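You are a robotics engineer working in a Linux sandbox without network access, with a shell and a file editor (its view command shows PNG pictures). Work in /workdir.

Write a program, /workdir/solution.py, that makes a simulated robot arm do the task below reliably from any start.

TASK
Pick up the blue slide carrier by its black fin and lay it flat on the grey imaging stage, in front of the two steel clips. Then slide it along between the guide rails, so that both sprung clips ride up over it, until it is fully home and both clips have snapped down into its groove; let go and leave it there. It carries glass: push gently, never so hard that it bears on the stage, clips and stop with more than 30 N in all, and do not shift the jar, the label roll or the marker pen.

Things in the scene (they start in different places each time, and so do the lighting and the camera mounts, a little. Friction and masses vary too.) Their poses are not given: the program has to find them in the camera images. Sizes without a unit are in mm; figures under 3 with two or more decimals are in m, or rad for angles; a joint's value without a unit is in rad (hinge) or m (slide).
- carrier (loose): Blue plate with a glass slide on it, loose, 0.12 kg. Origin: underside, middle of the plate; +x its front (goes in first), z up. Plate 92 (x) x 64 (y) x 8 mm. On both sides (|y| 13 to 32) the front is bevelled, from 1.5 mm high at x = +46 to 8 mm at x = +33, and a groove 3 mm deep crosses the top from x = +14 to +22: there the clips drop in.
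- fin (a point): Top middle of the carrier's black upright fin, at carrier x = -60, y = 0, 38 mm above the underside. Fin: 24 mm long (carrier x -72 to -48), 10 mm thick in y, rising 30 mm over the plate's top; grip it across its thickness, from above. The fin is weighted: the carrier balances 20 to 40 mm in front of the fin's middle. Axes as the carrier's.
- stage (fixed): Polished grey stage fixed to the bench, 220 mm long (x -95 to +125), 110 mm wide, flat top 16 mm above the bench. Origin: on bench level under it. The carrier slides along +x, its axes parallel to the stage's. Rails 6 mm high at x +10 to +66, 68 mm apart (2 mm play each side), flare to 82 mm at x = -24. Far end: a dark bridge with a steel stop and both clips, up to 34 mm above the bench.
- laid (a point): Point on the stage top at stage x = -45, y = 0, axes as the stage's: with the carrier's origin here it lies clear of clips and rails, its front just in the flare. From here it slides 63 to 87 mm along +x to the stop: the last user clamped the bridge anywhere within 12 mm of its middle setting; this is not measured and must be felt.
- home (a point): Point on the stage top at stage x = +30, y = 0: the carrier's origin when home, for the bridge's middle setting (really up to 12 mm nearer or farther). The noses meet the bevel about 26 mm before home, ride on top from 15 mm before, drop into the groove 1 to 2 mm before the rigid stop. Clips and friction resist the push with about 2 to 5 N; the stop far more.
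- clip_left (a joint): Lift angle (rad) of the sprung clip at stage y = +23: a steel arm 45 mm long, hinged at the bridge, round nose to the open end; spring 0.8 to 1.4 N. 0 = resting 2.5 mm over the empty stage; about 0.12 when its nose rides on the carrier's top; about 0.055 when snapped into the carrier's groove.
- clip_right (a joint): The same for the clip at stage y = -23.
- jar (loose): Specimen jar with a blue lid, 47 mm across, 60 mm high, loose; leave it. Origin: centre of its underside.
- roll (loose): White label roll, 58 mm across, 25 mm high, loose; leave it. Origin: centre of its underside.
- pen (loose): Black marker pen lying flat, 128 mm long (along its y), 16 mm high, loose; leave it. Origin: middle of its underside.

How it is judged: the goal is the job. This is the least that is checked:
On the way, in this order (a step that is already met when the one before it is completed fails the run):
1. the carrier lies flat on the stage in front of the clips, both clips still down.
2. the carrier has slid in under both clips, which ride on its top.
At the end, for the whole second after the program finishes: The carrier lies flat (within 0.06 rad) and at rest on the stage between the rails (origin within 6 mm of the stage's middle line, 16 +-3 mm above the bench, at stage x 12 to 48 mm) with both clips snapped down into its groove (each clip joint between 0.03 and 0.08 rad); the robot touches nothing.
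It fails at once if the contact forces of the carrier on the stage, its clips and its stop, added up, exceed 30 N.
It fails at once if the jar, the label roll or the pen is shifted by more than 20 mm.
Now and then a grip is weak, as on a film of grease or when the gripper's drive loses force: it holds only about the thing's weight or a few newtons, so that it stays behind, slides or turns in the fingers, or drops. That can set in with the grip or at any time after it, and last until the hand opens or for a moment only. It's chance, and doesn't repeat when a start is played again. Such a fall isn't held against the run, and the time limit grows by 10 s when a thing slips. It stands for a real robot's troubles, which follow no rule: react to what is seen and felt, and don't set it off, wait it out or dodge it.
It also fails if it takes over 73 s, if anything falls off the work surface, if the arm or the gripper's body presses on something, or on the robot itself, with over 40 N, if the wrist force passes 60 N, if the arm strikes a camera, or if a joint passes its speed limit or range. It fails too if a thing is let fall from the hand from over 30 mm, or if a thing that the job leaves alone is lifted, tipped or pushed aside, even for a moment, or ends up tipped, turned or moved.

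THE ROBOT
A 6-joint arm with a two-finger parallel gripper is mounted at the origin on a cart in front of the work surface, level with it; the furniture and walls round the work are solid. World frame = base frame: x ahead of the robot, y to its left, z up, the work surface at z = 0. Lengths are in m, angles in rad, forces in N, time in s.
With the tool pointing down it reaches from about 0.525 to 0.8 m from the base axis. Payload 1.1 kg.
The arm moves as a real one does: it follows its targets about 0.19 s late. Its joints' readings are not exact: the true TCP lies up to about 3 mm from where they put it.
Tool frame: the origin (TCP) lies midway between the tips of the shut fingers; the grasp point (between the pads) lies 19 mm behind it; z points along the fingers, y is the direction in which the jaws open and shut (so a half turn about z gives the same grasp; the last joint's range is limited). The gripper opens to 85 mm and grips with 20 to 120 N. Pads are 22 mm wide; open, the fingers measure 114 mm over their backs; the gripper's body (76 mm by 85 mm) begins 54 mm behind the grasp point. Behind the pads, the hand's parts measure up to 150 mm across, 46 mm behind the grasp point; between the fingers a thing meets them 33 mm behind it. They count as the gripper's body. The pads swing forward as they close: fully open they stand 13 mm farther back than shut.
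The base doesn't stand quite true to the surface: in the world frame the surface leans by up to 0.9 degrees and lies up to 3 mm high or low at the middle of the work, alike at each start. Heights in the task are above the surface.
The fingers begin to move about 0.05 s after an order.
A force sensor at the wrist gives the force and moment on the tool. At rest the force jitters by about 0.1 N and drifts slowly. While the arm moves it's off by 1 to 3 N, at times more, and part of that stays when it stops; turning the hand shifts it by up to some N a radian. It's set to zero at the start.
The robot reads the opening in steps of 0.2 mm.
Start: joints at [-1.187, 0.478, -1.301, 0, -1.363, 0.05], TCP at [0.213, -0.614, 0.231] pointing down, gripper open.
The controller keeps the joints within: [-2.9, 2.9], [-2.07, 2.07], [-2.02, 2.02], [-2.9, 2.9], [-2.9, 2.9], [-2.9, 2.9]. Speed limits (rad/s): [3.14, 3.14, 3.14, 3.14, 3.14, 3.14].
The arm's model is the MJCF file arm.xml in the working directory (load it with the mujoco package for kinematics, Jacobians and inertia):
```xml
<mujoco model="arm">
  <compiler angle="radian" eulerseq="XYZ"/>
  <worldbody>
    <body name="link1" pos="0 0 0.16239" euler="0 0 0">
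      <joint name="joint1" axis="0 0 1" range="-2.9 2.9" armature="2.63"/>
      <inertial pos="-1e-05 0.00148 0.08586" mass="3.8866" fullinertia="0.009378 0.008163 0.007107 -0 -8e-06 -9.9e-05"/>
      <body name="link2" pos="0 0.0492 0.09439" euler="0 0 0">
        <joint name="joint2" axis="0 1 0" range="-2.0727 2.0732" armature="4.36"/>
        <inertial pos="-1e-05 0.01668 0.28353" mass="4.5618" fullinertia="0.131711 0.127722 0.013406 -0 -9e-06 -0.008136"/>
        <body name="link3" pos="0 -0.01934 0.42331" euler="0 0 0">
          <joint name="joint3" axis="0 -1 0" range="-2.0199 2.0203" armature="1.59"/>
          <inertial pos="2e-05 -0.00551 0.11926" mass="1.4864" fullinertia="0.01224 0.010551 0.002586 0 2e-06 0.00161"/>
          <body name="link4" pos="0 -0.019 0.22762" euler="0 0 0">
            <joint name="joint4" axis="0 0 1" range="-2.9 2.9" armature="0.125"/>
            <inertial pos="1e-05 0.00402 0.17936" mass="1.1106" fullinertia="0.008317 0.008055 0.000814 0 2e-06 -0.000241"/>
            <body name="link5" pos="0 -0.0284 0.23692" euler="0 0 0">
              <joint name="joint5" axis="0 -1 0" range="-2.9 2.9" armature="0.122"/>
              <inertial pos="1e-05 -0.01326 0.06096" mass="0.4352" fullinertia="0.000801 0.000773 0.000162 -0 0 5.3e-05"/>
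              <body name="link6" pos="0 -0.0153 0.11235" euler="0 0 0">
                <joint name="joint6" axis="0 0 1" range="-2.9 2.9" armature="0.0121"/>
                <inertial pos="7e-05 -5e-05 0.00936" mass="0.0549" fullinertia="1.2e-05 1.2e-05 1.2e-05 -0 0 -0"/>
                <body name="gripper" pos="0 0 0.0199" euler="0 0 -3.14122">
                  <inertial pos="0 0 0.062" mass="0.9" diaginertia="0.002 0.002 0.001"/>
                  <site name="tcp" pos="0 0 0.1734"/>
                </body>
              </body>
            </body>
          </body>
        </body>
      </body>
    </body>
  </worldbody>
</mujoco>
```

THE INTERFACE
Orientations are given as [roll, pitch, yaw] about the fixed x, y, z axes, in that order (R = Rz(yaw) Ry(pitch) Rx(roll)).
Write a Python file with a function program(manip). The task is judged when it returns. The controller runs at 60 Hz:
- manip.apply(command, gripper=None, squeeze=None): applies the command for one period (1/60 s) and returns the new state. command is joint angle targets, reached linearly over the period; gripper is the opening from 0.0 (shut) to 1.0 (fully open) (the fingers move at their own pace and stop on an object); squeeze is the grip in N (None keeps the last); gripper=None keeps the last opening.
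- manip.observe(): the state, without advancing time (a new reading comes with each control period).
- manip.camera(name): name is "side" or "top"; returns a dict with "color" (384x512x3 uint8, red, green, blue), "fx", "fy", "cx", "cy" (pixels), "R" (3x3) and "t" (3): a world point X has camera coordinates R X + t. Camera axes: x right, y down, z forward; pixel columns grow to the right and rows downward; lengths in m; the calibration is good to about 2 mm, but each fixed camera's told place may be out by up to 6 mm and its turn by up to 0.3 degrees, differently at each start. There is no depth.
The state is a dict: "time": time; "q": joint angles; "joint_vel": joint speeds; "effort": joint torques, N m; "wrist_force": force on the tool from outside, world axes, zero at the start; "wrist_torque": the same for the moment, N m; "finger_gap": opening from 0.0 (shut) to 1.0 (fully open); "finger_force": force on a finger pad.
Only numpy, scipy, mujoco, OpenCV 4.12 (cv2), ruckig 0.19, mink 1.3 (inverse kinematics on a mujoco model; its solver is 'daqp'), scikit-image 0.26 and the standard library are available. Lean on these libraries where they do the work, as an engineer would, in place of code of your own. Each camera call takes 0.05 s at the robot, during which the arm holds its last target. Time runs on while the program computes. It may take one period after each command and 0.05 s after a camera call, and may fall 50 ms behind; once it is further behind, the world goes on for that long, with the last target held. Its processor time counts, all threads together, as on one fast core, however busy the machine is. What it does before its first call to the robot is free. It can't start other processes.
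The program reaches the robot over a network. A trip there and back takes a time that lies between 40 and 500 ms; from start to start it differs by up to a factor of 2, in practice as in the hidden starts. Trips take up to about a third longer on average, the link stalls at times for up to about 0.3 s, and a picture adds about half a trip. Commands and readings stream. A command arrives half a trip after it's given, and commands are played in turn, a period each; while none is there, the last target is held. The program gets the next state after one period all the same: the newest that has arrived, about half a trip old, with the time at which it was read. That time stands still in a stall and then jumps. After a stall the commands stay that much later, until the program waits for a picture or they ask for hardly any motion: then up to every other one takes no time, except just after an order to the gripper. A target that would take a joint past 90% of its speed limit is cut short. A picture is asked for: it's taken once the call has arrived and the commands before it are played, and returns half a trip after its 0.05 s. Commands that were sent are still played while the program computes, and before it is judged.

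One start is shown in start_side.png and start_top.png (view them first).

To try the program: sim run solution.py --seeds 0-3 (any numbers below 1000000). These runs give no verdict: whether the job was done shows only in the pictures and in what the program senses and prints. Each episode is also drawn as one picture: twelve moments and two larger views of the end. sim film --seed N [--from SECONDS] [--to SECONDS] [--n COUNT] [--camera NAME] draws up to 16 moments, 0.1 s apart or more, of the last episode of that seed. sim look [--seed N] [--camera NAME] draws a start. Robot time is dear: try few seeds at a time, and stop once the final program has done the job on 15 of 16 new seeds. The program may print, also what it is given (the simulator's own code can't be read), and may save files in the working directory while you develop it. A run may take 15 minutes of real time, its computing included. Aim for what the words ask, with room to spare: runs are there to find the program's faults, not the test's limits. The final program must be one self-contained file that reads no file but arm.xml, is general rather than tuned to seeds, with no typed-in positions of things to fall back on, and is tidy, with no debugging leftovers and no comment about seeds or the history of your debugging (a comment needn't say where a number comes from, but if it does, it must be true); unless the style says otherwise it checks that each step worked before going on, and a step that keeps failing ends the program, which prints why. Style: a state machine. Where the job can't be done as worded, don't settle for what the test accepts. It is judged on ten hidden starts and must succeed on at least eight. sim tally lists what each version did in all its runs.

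View /workdir/start_side.png

View /workdir/start_top.png

```bash
cd /workdir; ls -la; cat arm.xml | head -5; sim --help; sim run --help; sim look --help; sim film --help; nproc
```

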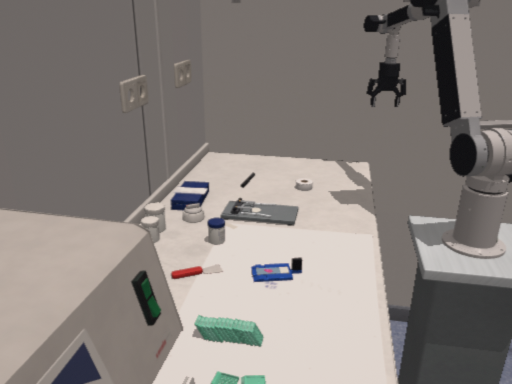

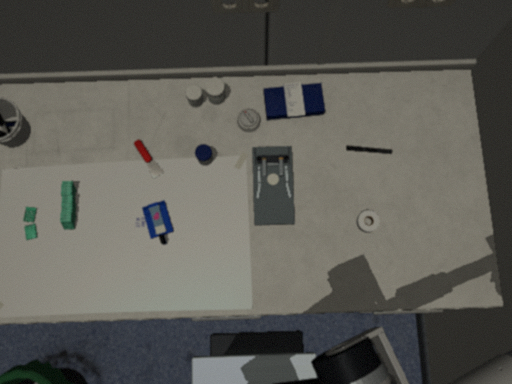

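```text
total 480
drwxr-xr-x  3 agent agent   4096 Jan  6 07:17 .
drwxr-xr-x 23 root  root    4096 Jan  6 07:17 ..
-rw-r--r--  1 agent agent   2070 Jan  1  1970 arm.xml
drwxr-xr-x  2 agent agent   4096 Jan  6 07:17 pics
-rw-r--r--  1 agent agent 183627 Jan  1  1970 start_side.png
-rw-r--r--  1 agent agent 287525 Jan  1  1970 start_top.png
<mujoco model="arm">
  <compiler angle="radian" eulerseq="XYZ"/>
  <worldbody>
    <body name="link1" pos="0 0 0.16239" euler="0 0 0">
      <joint name="joint1" axis="0 0 1" range="-2.9 2.9" armature="2.63"/>
usage: sim [-h] {run,look,film,tally} ...

positional arguments:
  {run,look,film,tally}

options:
  -h, --help            show this help message and exit
usage: sim run [-h] [--seeds SEEDS] [--film] program

positional arguments:
  program

options:
  -h, --help     show this help message and exit
  --seeds SEEDS
  --film
usage: sim look [-h] [--seed SEED] [--camera CAMERA]

options:
  -h, --help       show this help message and exit
  --seed SEED
  --camera CAMERA
usage: sim film [-h] [--seed SEED] [--from START] [--to STOP] [--n N]
                [--camera CAMERA]

options:
  -h, --help       show this help message and exit
  --seed SEED
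  --from START
  --to STOP
  --n N
  --camera CAMERA
4
```

```bash
cd /workdir; mkdir -p dev data; cat > dev/grab.py <<'E'
import numpy as np, pickle, time, os
def program(manip):
    s=manip.observe(); print(s)
    out={}
    for k in range(2):
        for n in ("top","side"):
            c=manip.camera(n); out[n+str(k)]=c
            print(n, manip.observe()["time"])
    for n in ("top","side"):
        c=out[n+"0"]; print(n,{k:np.round(v,4).tolist() for k,v in c.items() if k!="color"}, -np.array(c["R"]).T@c["t"])
    i=0
    while os.path.exists(f"/workdir/data/g{i}.pkl"): i+=1
    pickle.dump(out,open(f"/workdir/data/g{i}.pkl","wb")); print(i)
E
time sim run dev/grab.py --seeds 0-1; ls data pics; sim look --seed 2
```

```text
seed 0: ran (1.78 s)
  peaks (forces smoothed over 0.04 s; joint_speed as a share of its limit): {'wrist_N': 0.16, 'joint_speed': 0.01}
  printed:
    {'time': 0.0, 'q': array([-1.1864801 ,  0.47872012, -1.300738  ,  0.01166107, -1.36319674,
            0.05017617]), 'joint_vel': array([ 0.00045134, -0.00047596, -0.00162928, -0.01270445, -0.00148757,
           -0.00021238]), 'effort': array([-1.19267931e-01, -2.58748957e+01,  1.35106734e+01, -5.23384206e-01,
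           -1.53750776e-02,  1.52886786e-02]), 'wrist_force': array([0., 0., 0.]), 'wrist_torque': array([-4.89134793e-05, -6.88228280e-04,  4.16316444e-04]), 'finger_force': 0.0, 'finger_gap': 0.9995081967213115}
    top 0.0917
    side 0.2167
    top 0.3333
    side 0.4583
    top {'fx': 504.7934, 'fy': 504.7934, 'cx': 260.509, 'cy': 185.4164, 'R': [[-0.0045, -1.0, 0.0011], [-0.9774, 0.0041, -0.2112], [0.2112, -0.002, -0.9774]], 't': [0.0005, 0.5795, 1.2451]} [3.03422422e-01 6.18460104e-04 1.33940986e+00]
    side {'fx': 456.5209, 'fy': 456.5209, 'cx': 262.8237, 'cy': 199.668, 'R': [[-0.9899, -0.1405, -0.0179], [-0.0399, 0.3979, -0.9166], [0.1359, -0.9066, -0.3995]], 't': [0.5532, 0.0834, 1.251]} [0.38087871 1.17872608 0.58609434]
    0
seed 1: ran (1.78 s)
  peaks (forces smoothed over 0.04 s; joint_speed as a share of its limit): {'wrist_N': 0.16, 'joint_speed': 0.01}
  printed:
    {'time': 0.0, 'q': array([-1.18646903,  0.47873027, -1.30075344,  0.01165006, -1.36319361,
            0.05020545]), 'joint_vel': array([-0.00052799,  0.0002144 , -0.00142041, -0.01217398,  0.00123759,
            0.00102331]), 'effort': array([ -0.11098309, -25.9249941 ,  13.52958229,  -0.51771051,
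             0.02684262,   0.03558427]), 'wrist_force': array([0., 0., 0.]), 'wrist_torque': array([0.00797696, 0.00531766, 0.00300581]), 'finger_force': 0.0, 'finger_gap': 0.9995081967213115}
    top 0.1
    side 0.2167
    top 0.3333
    side 0.4583
    top {'fx': 504.7934, 'fy': 504.7934, 'cx': 260.509, 'cy': 185.4164, 'R': [[-0.019, -0.9998, 0.0032], [-0.9821, 0.0181, -0.1873], [0.1872, -0.0067, -0.9823]], 't': [-0.0086, 0.548, 1.2545]} [ 0.30322184 -0.01007246  1.33492579]
    side {'fx': 456.5209, 'fy': 456.5209, 'cx': 262.8237, 'cy': 199.668, 'R': [[-0.9922, -0.1242, -0.0125], [-0.0406, 0.4155, -0.9087], [0.1181, -0.9011, -0.4172]], 't': [0.5499, 0.0781, 1.2739]} [0.3983408  1.18371938 0.60938715]
    1
2 run
data:
g0.pkl
g1.pkl

pics:
picture: /workdir/pics/look_1.png

real	0m4.899s
user	0m0.029s
sys	0m0.000s
```

```bash
cd /workdir; sim run dev/grab.py --seeds 2-11 | grep -E "seed|top \{|side \{|top 0" | cut -c1-330; cat > dev/mont.py <<'E'
import pickle,cv2,numpy as np
for cam in("top","side"):
    ims=[pickle.load(open(f"data/g{i}.pkl","rb"))[cam+"0"]["color"][:,:,::-1] for i in range(12)]
    cv2.imwrite(f"pics/m_{cam}.png",np.vstack([np.hstack(ims[i*4:i*4+4]) for i in range(3)]))
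E
python3 dev/mont.py
```

View /workdir/pics/m_top.png

View /workdir/pics/m_side.png

```text
seed 2: ran (1.83 s)
    top 0.1083
    top 0.375
    top {'fx': 504.7934, 'fy': 504.7934, 'cx': 260.509, 'cy': 185.4164, 'R': [[-0.0244, -0.9997, -0.0078], [-0.9782, 0.0255, -0.2061], [0.2062, 0.0026, -0.9785]], 't': [0.0001, 0.5645, 1.2748]} [ 0.28934466 -0.01759492  1.36372394]
    side {'fx': 456.5209, 'fy': 456.5209, 'cx': 262.8237, 'cy': 199.668, 'R': [[-0.9898, -0.1394, -0.0283], [-0.0322, 0.4131, -0.9101], [0.1386, -0.8999, -0.4134]], 't': [0.5808, 0.0762, 1.2547]} [0.40344521 1.17866637 0.60450092]
seed 3: ran (1.87 s)
    top 0.1083
    top 0.3917
    top {'fx': 504.7934, 'fy': 504.7934, 'cx': 260.509, 'cy': 185.4164, 'R': [[-0.0123, -0.9999, -0.0052], [-0.9809, 0.013, -0.194], [0.1941, 0.0027, -0.981]], 't': [-0.0072, 0.5627, 1.2738]} [ 0.30462105 -0.01802141  1.3587198 ]
    side {'fx': 456.5209, 'fy': 456.5209, 'cx': 262.8237, 'cy': 199.668, 'R': [[-0.9853, -0.1696, 0.0199], [-0.0886, 0.4086, -0.9084], [0.1459, -0.8968, -0.4177]], 't': [0.5624, 0.0991, 1.2504]} [0.38041521 1.1762094  0.60107847]
seed 4: ran (1.89 s)
    top 0.1167
    top 0.4083
    top {'fx': 504.7934, 'fy': 504.7934, 'cx': 260.509, 'cy': 185.4164, 'R': [[-0.0728, -0.9973, -0.0063], [-0.9744, 0.0725, -0.2129], [0.2128, -0.0093, -0.977]], 't': [0.0188, 0.582, 1.2359]} [ 0.30542948 -0.01186598  1.33153503]
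    side {'fx': 456.5209, 'fy': 456.5209, 'cx': 262.8237, 'cy': 199.668, 'R': [[-0.9859, -0.1662, 0.0199], [-0.0852, 0.396, -0.9143], [0.1441, -0.9031, -0.4045]], 't': [0.5668, 0.1214, 1.2611]} [0.38735517 1.18498982 0.60989235]
seed 5: ran (1.88 s)
    top 0.1083
    top 0.4083
    top {'fx': 504.7934, 'fy': 504.7934, 'cx': 260.509, 'cy': 185.4164, 'R': [[-0.0367, -0.9993, -0.0037], [-0.9752, 0.0367, -0.2181], [0.2181, -0.0044, -0.9759]], 't': [0.0036, 0.5701, 1.2676]} [ 0.27969377 -0.01167927  1.36141054]
    side {'fx': 456.5209, 'fy': 456.5209, 'cx': 262.8237, 'cy': 199.668, 'R': [[-0.9926, -0.1191, -0.0254], [-0.027, 0.4184, -0.9078], [0.1187, -0.9004, -0.4185]], 't': [0.5612, 0.0605, 1.2572]} [0.4093695  1.17352436 0.59532497]
seed 6: ran (1.79 s)
    top 0.1
    top 0.3417
    top {'fx': 504.7934, 'fy': 504.7934, 'cx': 260.509, 'cy': 185.4164, 'R': [[0.0235, -0.9997, -0.0002], [-0.979, -0.023, -0.2024], [0.2023, 0.0049, -0.9793]], 't': [-0.0369, 0.5564, 1.2762]} [ 0.28746907 -0.03040286  1.36235026]
    side {'fx': 456.5209, 'fy': 456.5209, 'cx': 262.8237, 'cy': 199.668, 'R': [[-0.9888, -0.1493, -0.0062], [-0.0581, 0.4229, -0.9043], [0.1376, -0.8938, -0.4269]], 't': [0.5583, 0.0779, 1.2567]} [0.3836013  1.17366733 0.61032865]
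seed 7: ran (1.77 s)
    top 0.1
    top 0.3333
    top {'fx': 504.7934, 'fy': 504.7934, 'cx': 260.509, 'cy': 185.4164, 'R': [[-0.0156, -0.9996, 0.0245], [-0.9806, 0.0105, -0.1955], [0.1952, -0.0271, -0.9804]], 't': [-0.0291, 0.559, 1.2461]} [ 3.04558750e-01 -1.14708255e-03  1.33165318e+00]
    side {'fx': 456.5209, 'fy': 456.5209, 'cx': 262.8237, 'cy': 199.668, 'R': [[-0.9869, -0.1608, 0.0149], [-0.0775, 0.3909, -0.9172], [0.1416, -0.9063, -0.3982]], 't': [0.5555, 0.1086, 1.228]} [0.38270808 1.15970987 0.58036245]
seed 8: ran (1.75 s)
    top 0.1
    top 0.325
    top {'fx': 504.7934, 'fy': 504.7934, 'cx': 260.509, 'cy': 185.4164, 'R': [[-0.0964, -0.9953, -0.0069], [-0.9703, 0.0955, -0.2221], [0.2217, -0.0147, -0.975]], 't': [0.0309, 0.5713, 1.2576]} [ 0.27860755 -0.00522655  1.35326049]
    side {'fx': 456.5209, 'fy': 456.5209, 'cx': 262.8237, 'cy': 199.668, 'R': [[-0.9907, -0.1349, -0.0198], [-0.0381, 0.4131, -0.9099], [0.1309, -0.9007, -0.4143]], 't': [0.5775, 0.0743, 1.2653]} [0.40928931 1.18682811 0.60323811]
seed 9: ran (1.85 s)
    top 0.1083
    top 0.3833
    top {'fx': 504.7934, 'fy': 504.7934, 'cx': 260.509, 'cy': 185.4164, 'R': [[0.0756, -0.9971, 0.0037], [-0.9723, -0.0745, -0.2217], [0.2214, 0.0132, -0.9751]], 't': [-0.0424, 0.5696, 1.2637]} [ 0.27730941 -0.01646943  1.35864463]
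    side {'fx': 456.5209, 'fy': 456.5209, 'cx': 262.8237, 'cy': 199.668, 'R': [[-0.9862, -0.1652, 0.0146], [-0.0829, 0.4146, -0.9062], [0.1436, -0.8949, -0.4226]], 't': [0.5768, 0.0901, 1.2304]} [0.39961786 1.15899165 0.59311411]
seed 10: ran (1.81 s)
    top 0.1
    top 0.35
    top {'fx': 504.7934, 'fy': 504.7934, 'cx': 260.509, 'cy': 185.4164, 'R': [[-0.1218, -0.9925, -0.0108], [-0.9713, 0.1214, -0.2044], [0.2041, -0.0144, -0.9788]], 't': [0.0351, 0.5648, 1.2765]} [ 0.29228595 -0.01540217  1.36523533]
    side {'fx': 456.5209, 'fy': 456.5209, 'cx': 262.8237, 'cy': 199.668, 'R': [[-0.9889, -0.1466, 0.0232], [-0.0795, 0.3912, -0.9169], [0.1253, -0.9086, -0.3985]], 't': [0.5533, 0.0998, 1.2733]} [0.39548816 1.19897698 0.58601678]
seed 11: ran (1.87 s)
    top 0.1167
    top 0.4
    top {'fx': 504.7934, 'fy': 504.7934, 'cx': 260.509, 'cy': 185.4164, 'R': [[0.0161, -0.9999, 0.0028], [-0.9736, -0.0163, -0.2277], [0.2277, 0.0009, -0.9737]], 't': [-0.0214, 0.5765, 1.2338]} [ 0.28076003 -0.01315922  1.33274073]
    side {'fx': 456.5209, 'fy': 456.5209, 'cx': 262.8237, 'cy': 199.668, 'R': [[-0.9866, -0.1627, 0.0092], [-0.0735, 0.3939, -0.9162], [0.1455, -0.9046, -0.4006]], 't': [0.5669, 0.1068, 1.2445]} [0.38611705 1.17603603 0.59116788]
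```

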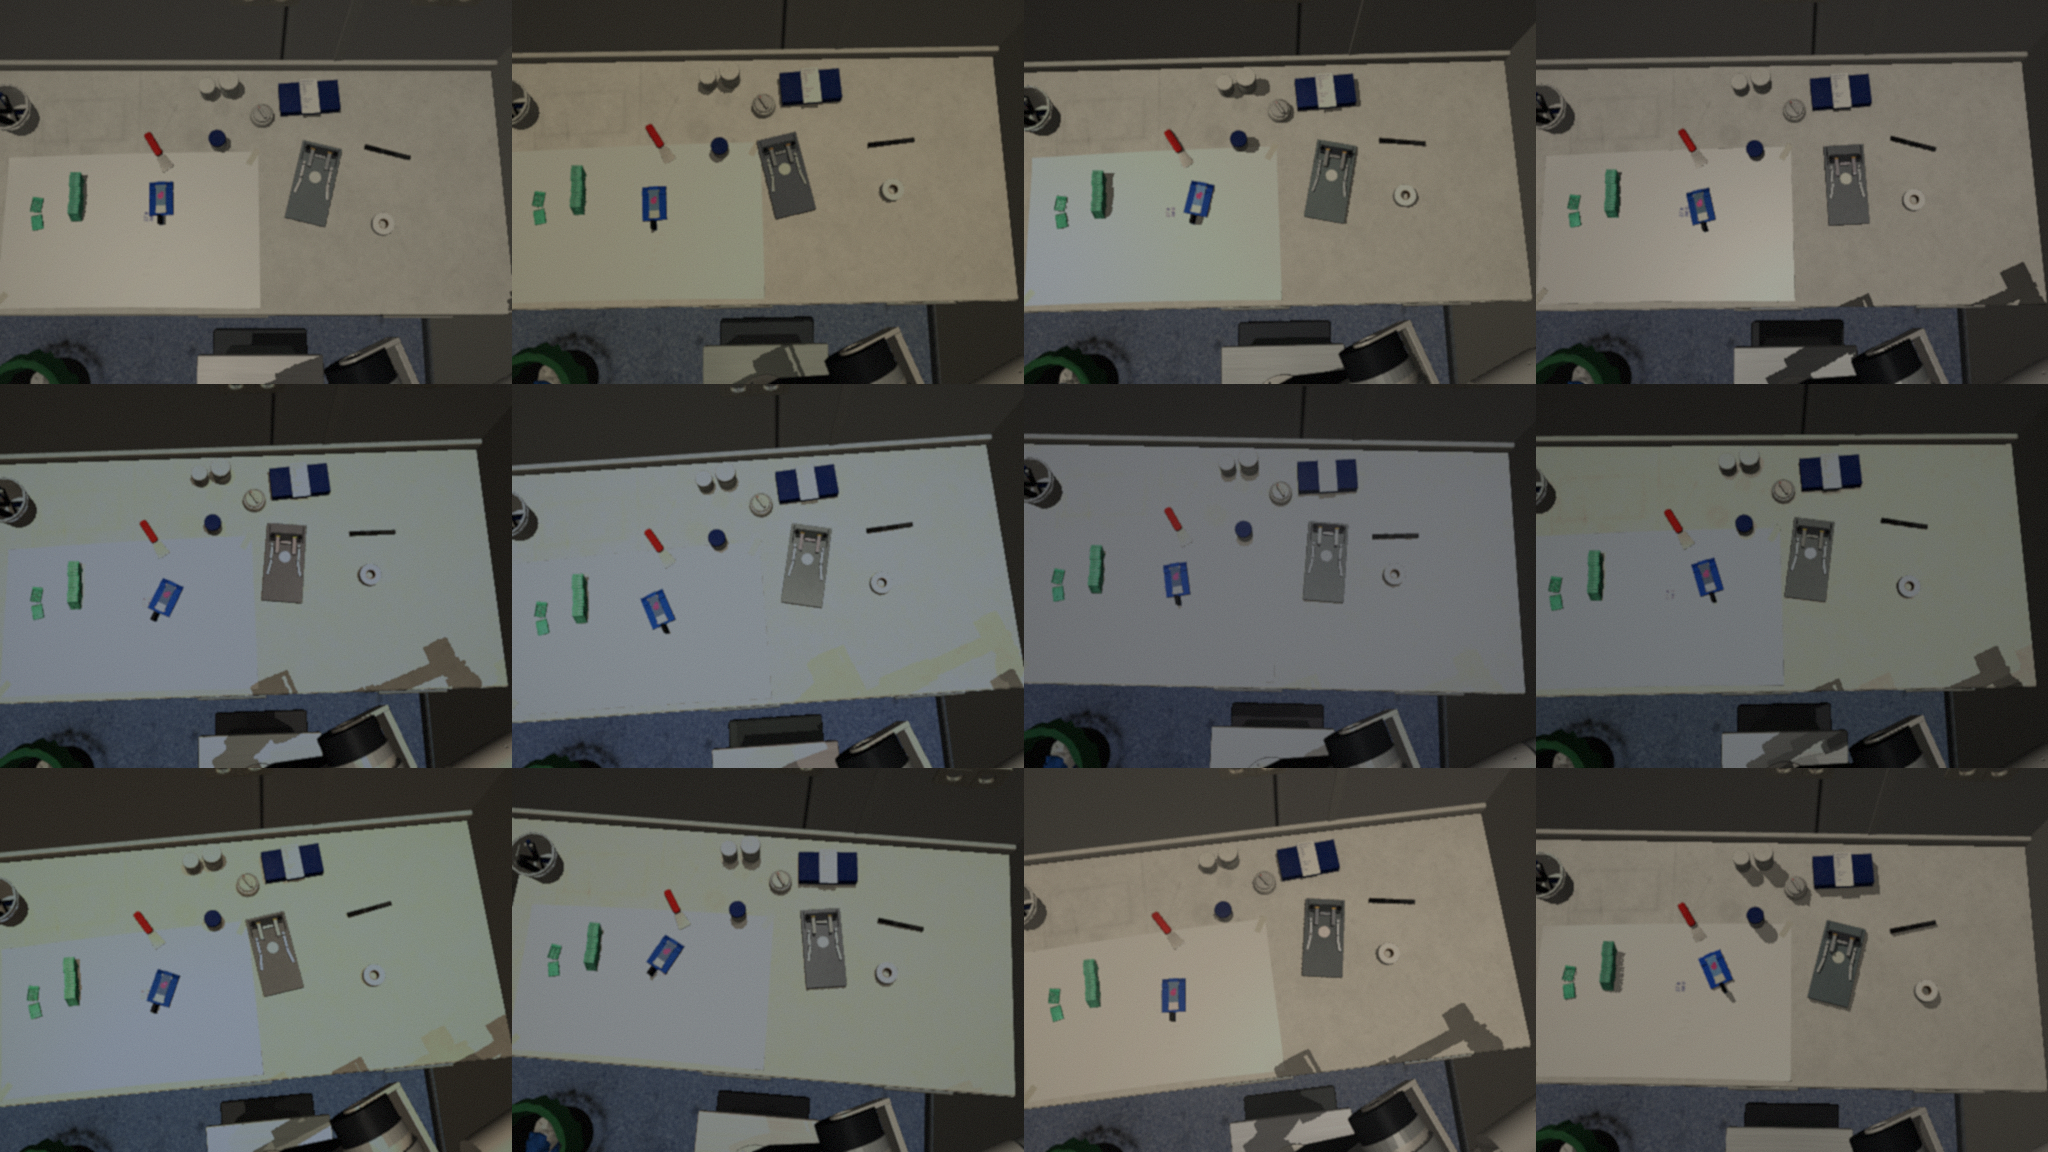

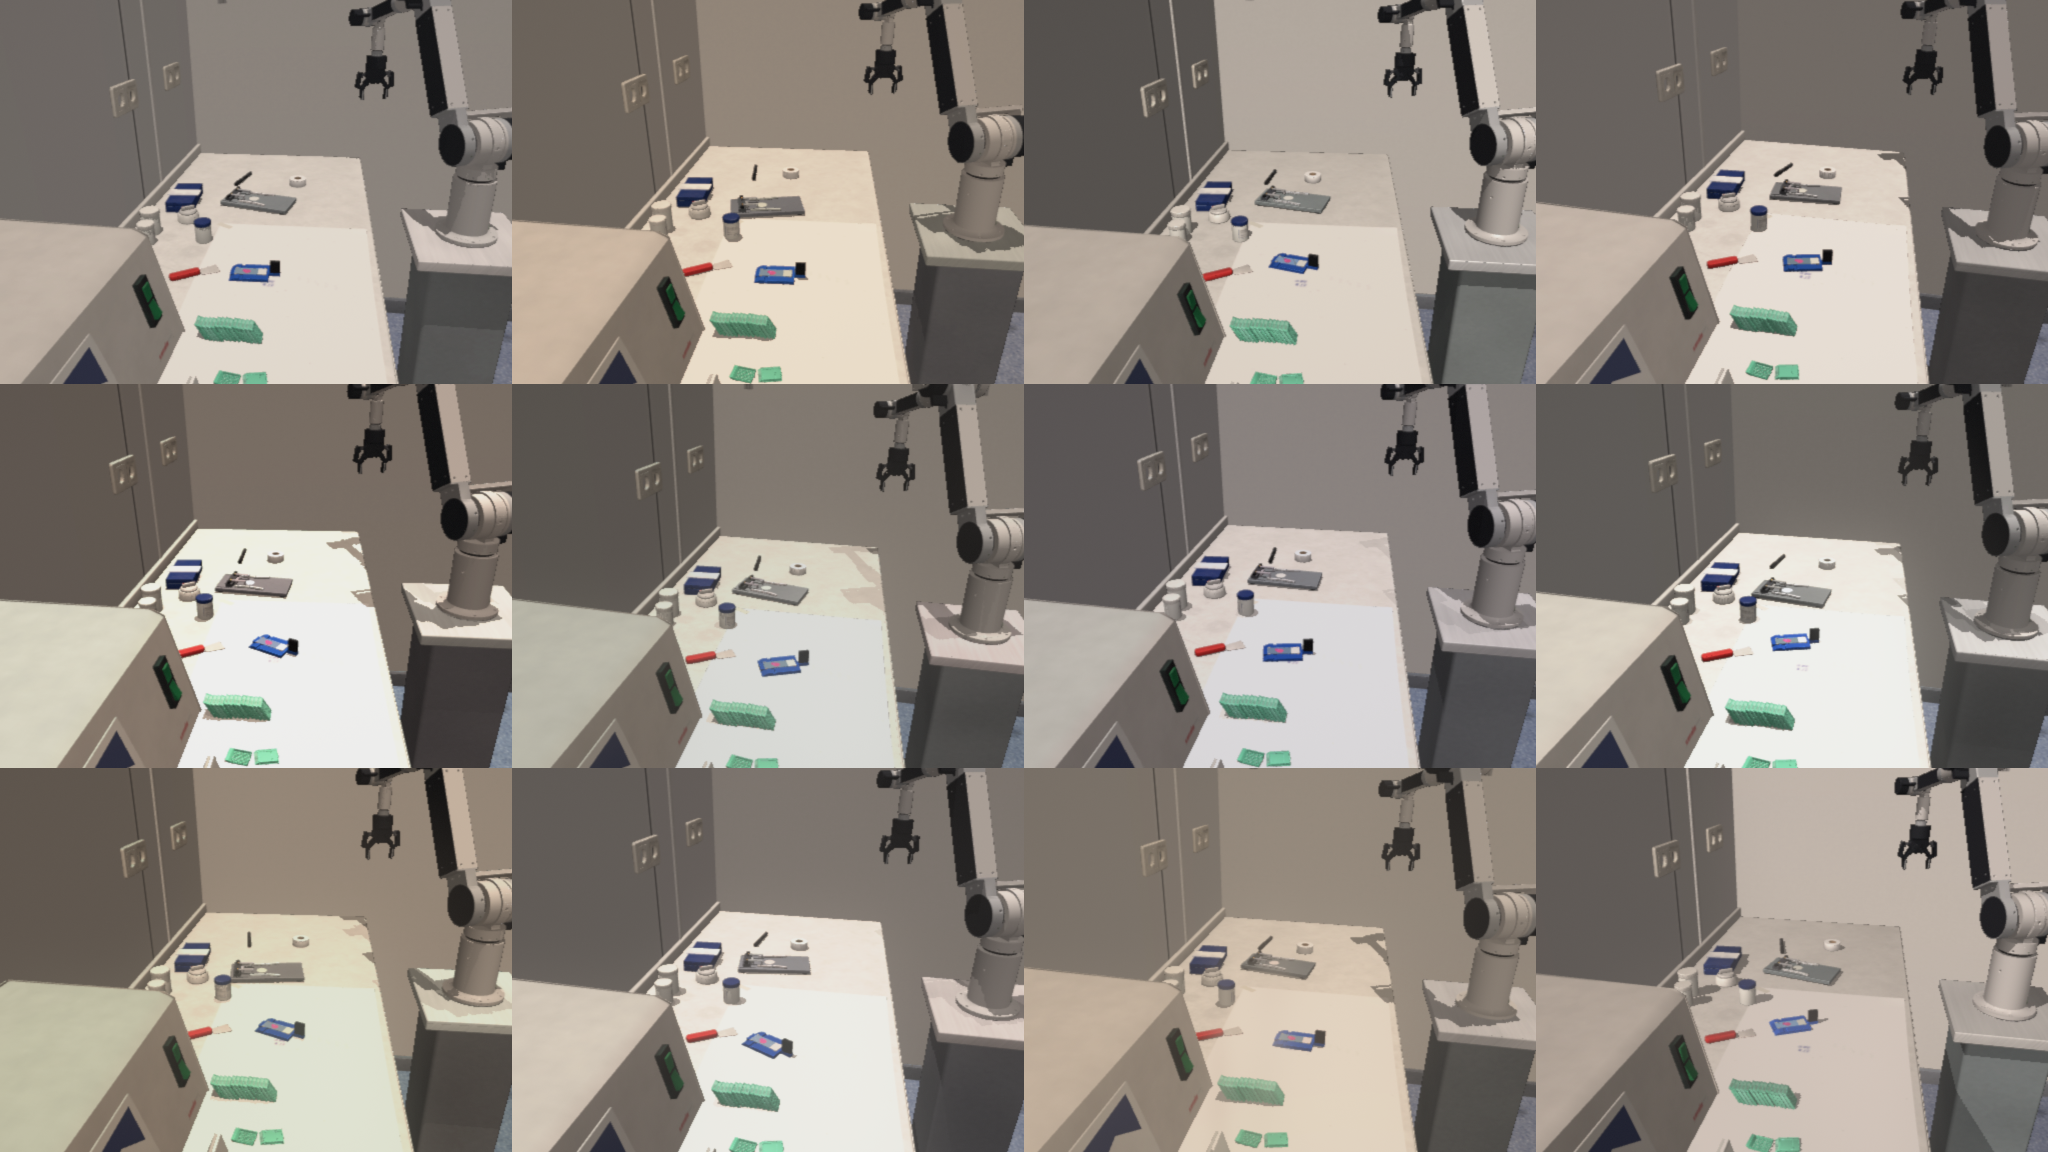

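```bash
cd /workdir; cat > dev/zoom.py <<'E'
import pickle,cv2,numpy as np
def rect(c,x0,x1,y0,y1,z,res):
    xs=np.arange(x1,x0,-res); ys=np.arange(y1,y0,-res)
    X,Y=np.meshgrid(xs,ys,indexing='ij'); P=np.stack([X,Y,X*0+z],-1)@np.array(c["R"]).T+c["t"]
    return cv2.remap(c["color"][:,:,::-1],(c["fx"]*P[...,0]/P[...,2]+c["cx"]).astype('f4'),(c["fy"]*P[...,1]/P[...,2]+c["cy"]).astype('f4'),cv2.INTER_CUBIC)
G=[pickle.load(open(f"data/g{i}.pkl","rb")) for i in range(12)]
for nm,b in(("st",(.45,.77,-.26,.0,.016,.0007)),("ca",(.45,.69,.09,.33,.008,.0007))):
    ims=[cv2.convertScaleAbs(rect(g["top0"],*b),alpha=1.7) for g in G]
    cv2.imwrite(f"pics/z_{nm}.png",np.vstack([np.hstack(ims[i*4:i*4+4]) for i in range(3)]))
ims=[]
for i in (0,2,4,9):
    c=G[i]["side0"]["color"][:,:,::-1]
    ims.append(cv2.resize(c[170:300,200:320],None,fx=6,fy=6,interpolation=cv2.INTER_CUBIC))
cv2.imwrite("pics/z_side.png",np.vstack([np.hstack(ims[:2]),np.hstack(ims[2:])]))
print([np.std(g["top0"]["color"].astype(float)-g["top1"]["color"])/1.41 for g in G])
E
python3 dev/zoom.py
```

View /workdir/pics/z_st.png

View /workdir/pics/z_ca.png

View /workdir/pics/z_side.png

```text
[np.float64(1.935633240522257), np.float64(1.9737985718726163), np.float64(1.9627874116873982), np.float64(1.9768310435565501), np.float64(1.991434075264186), np.float64(1.9320188581048159), np.float64(2.009227721165922), np.float64(2.0666455613881283), np.float64(1.9431847937421454), np.float64(1.9812570955792708), np.float64(1.8936768632726975), np.float64(1.9679600565282598)]
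```

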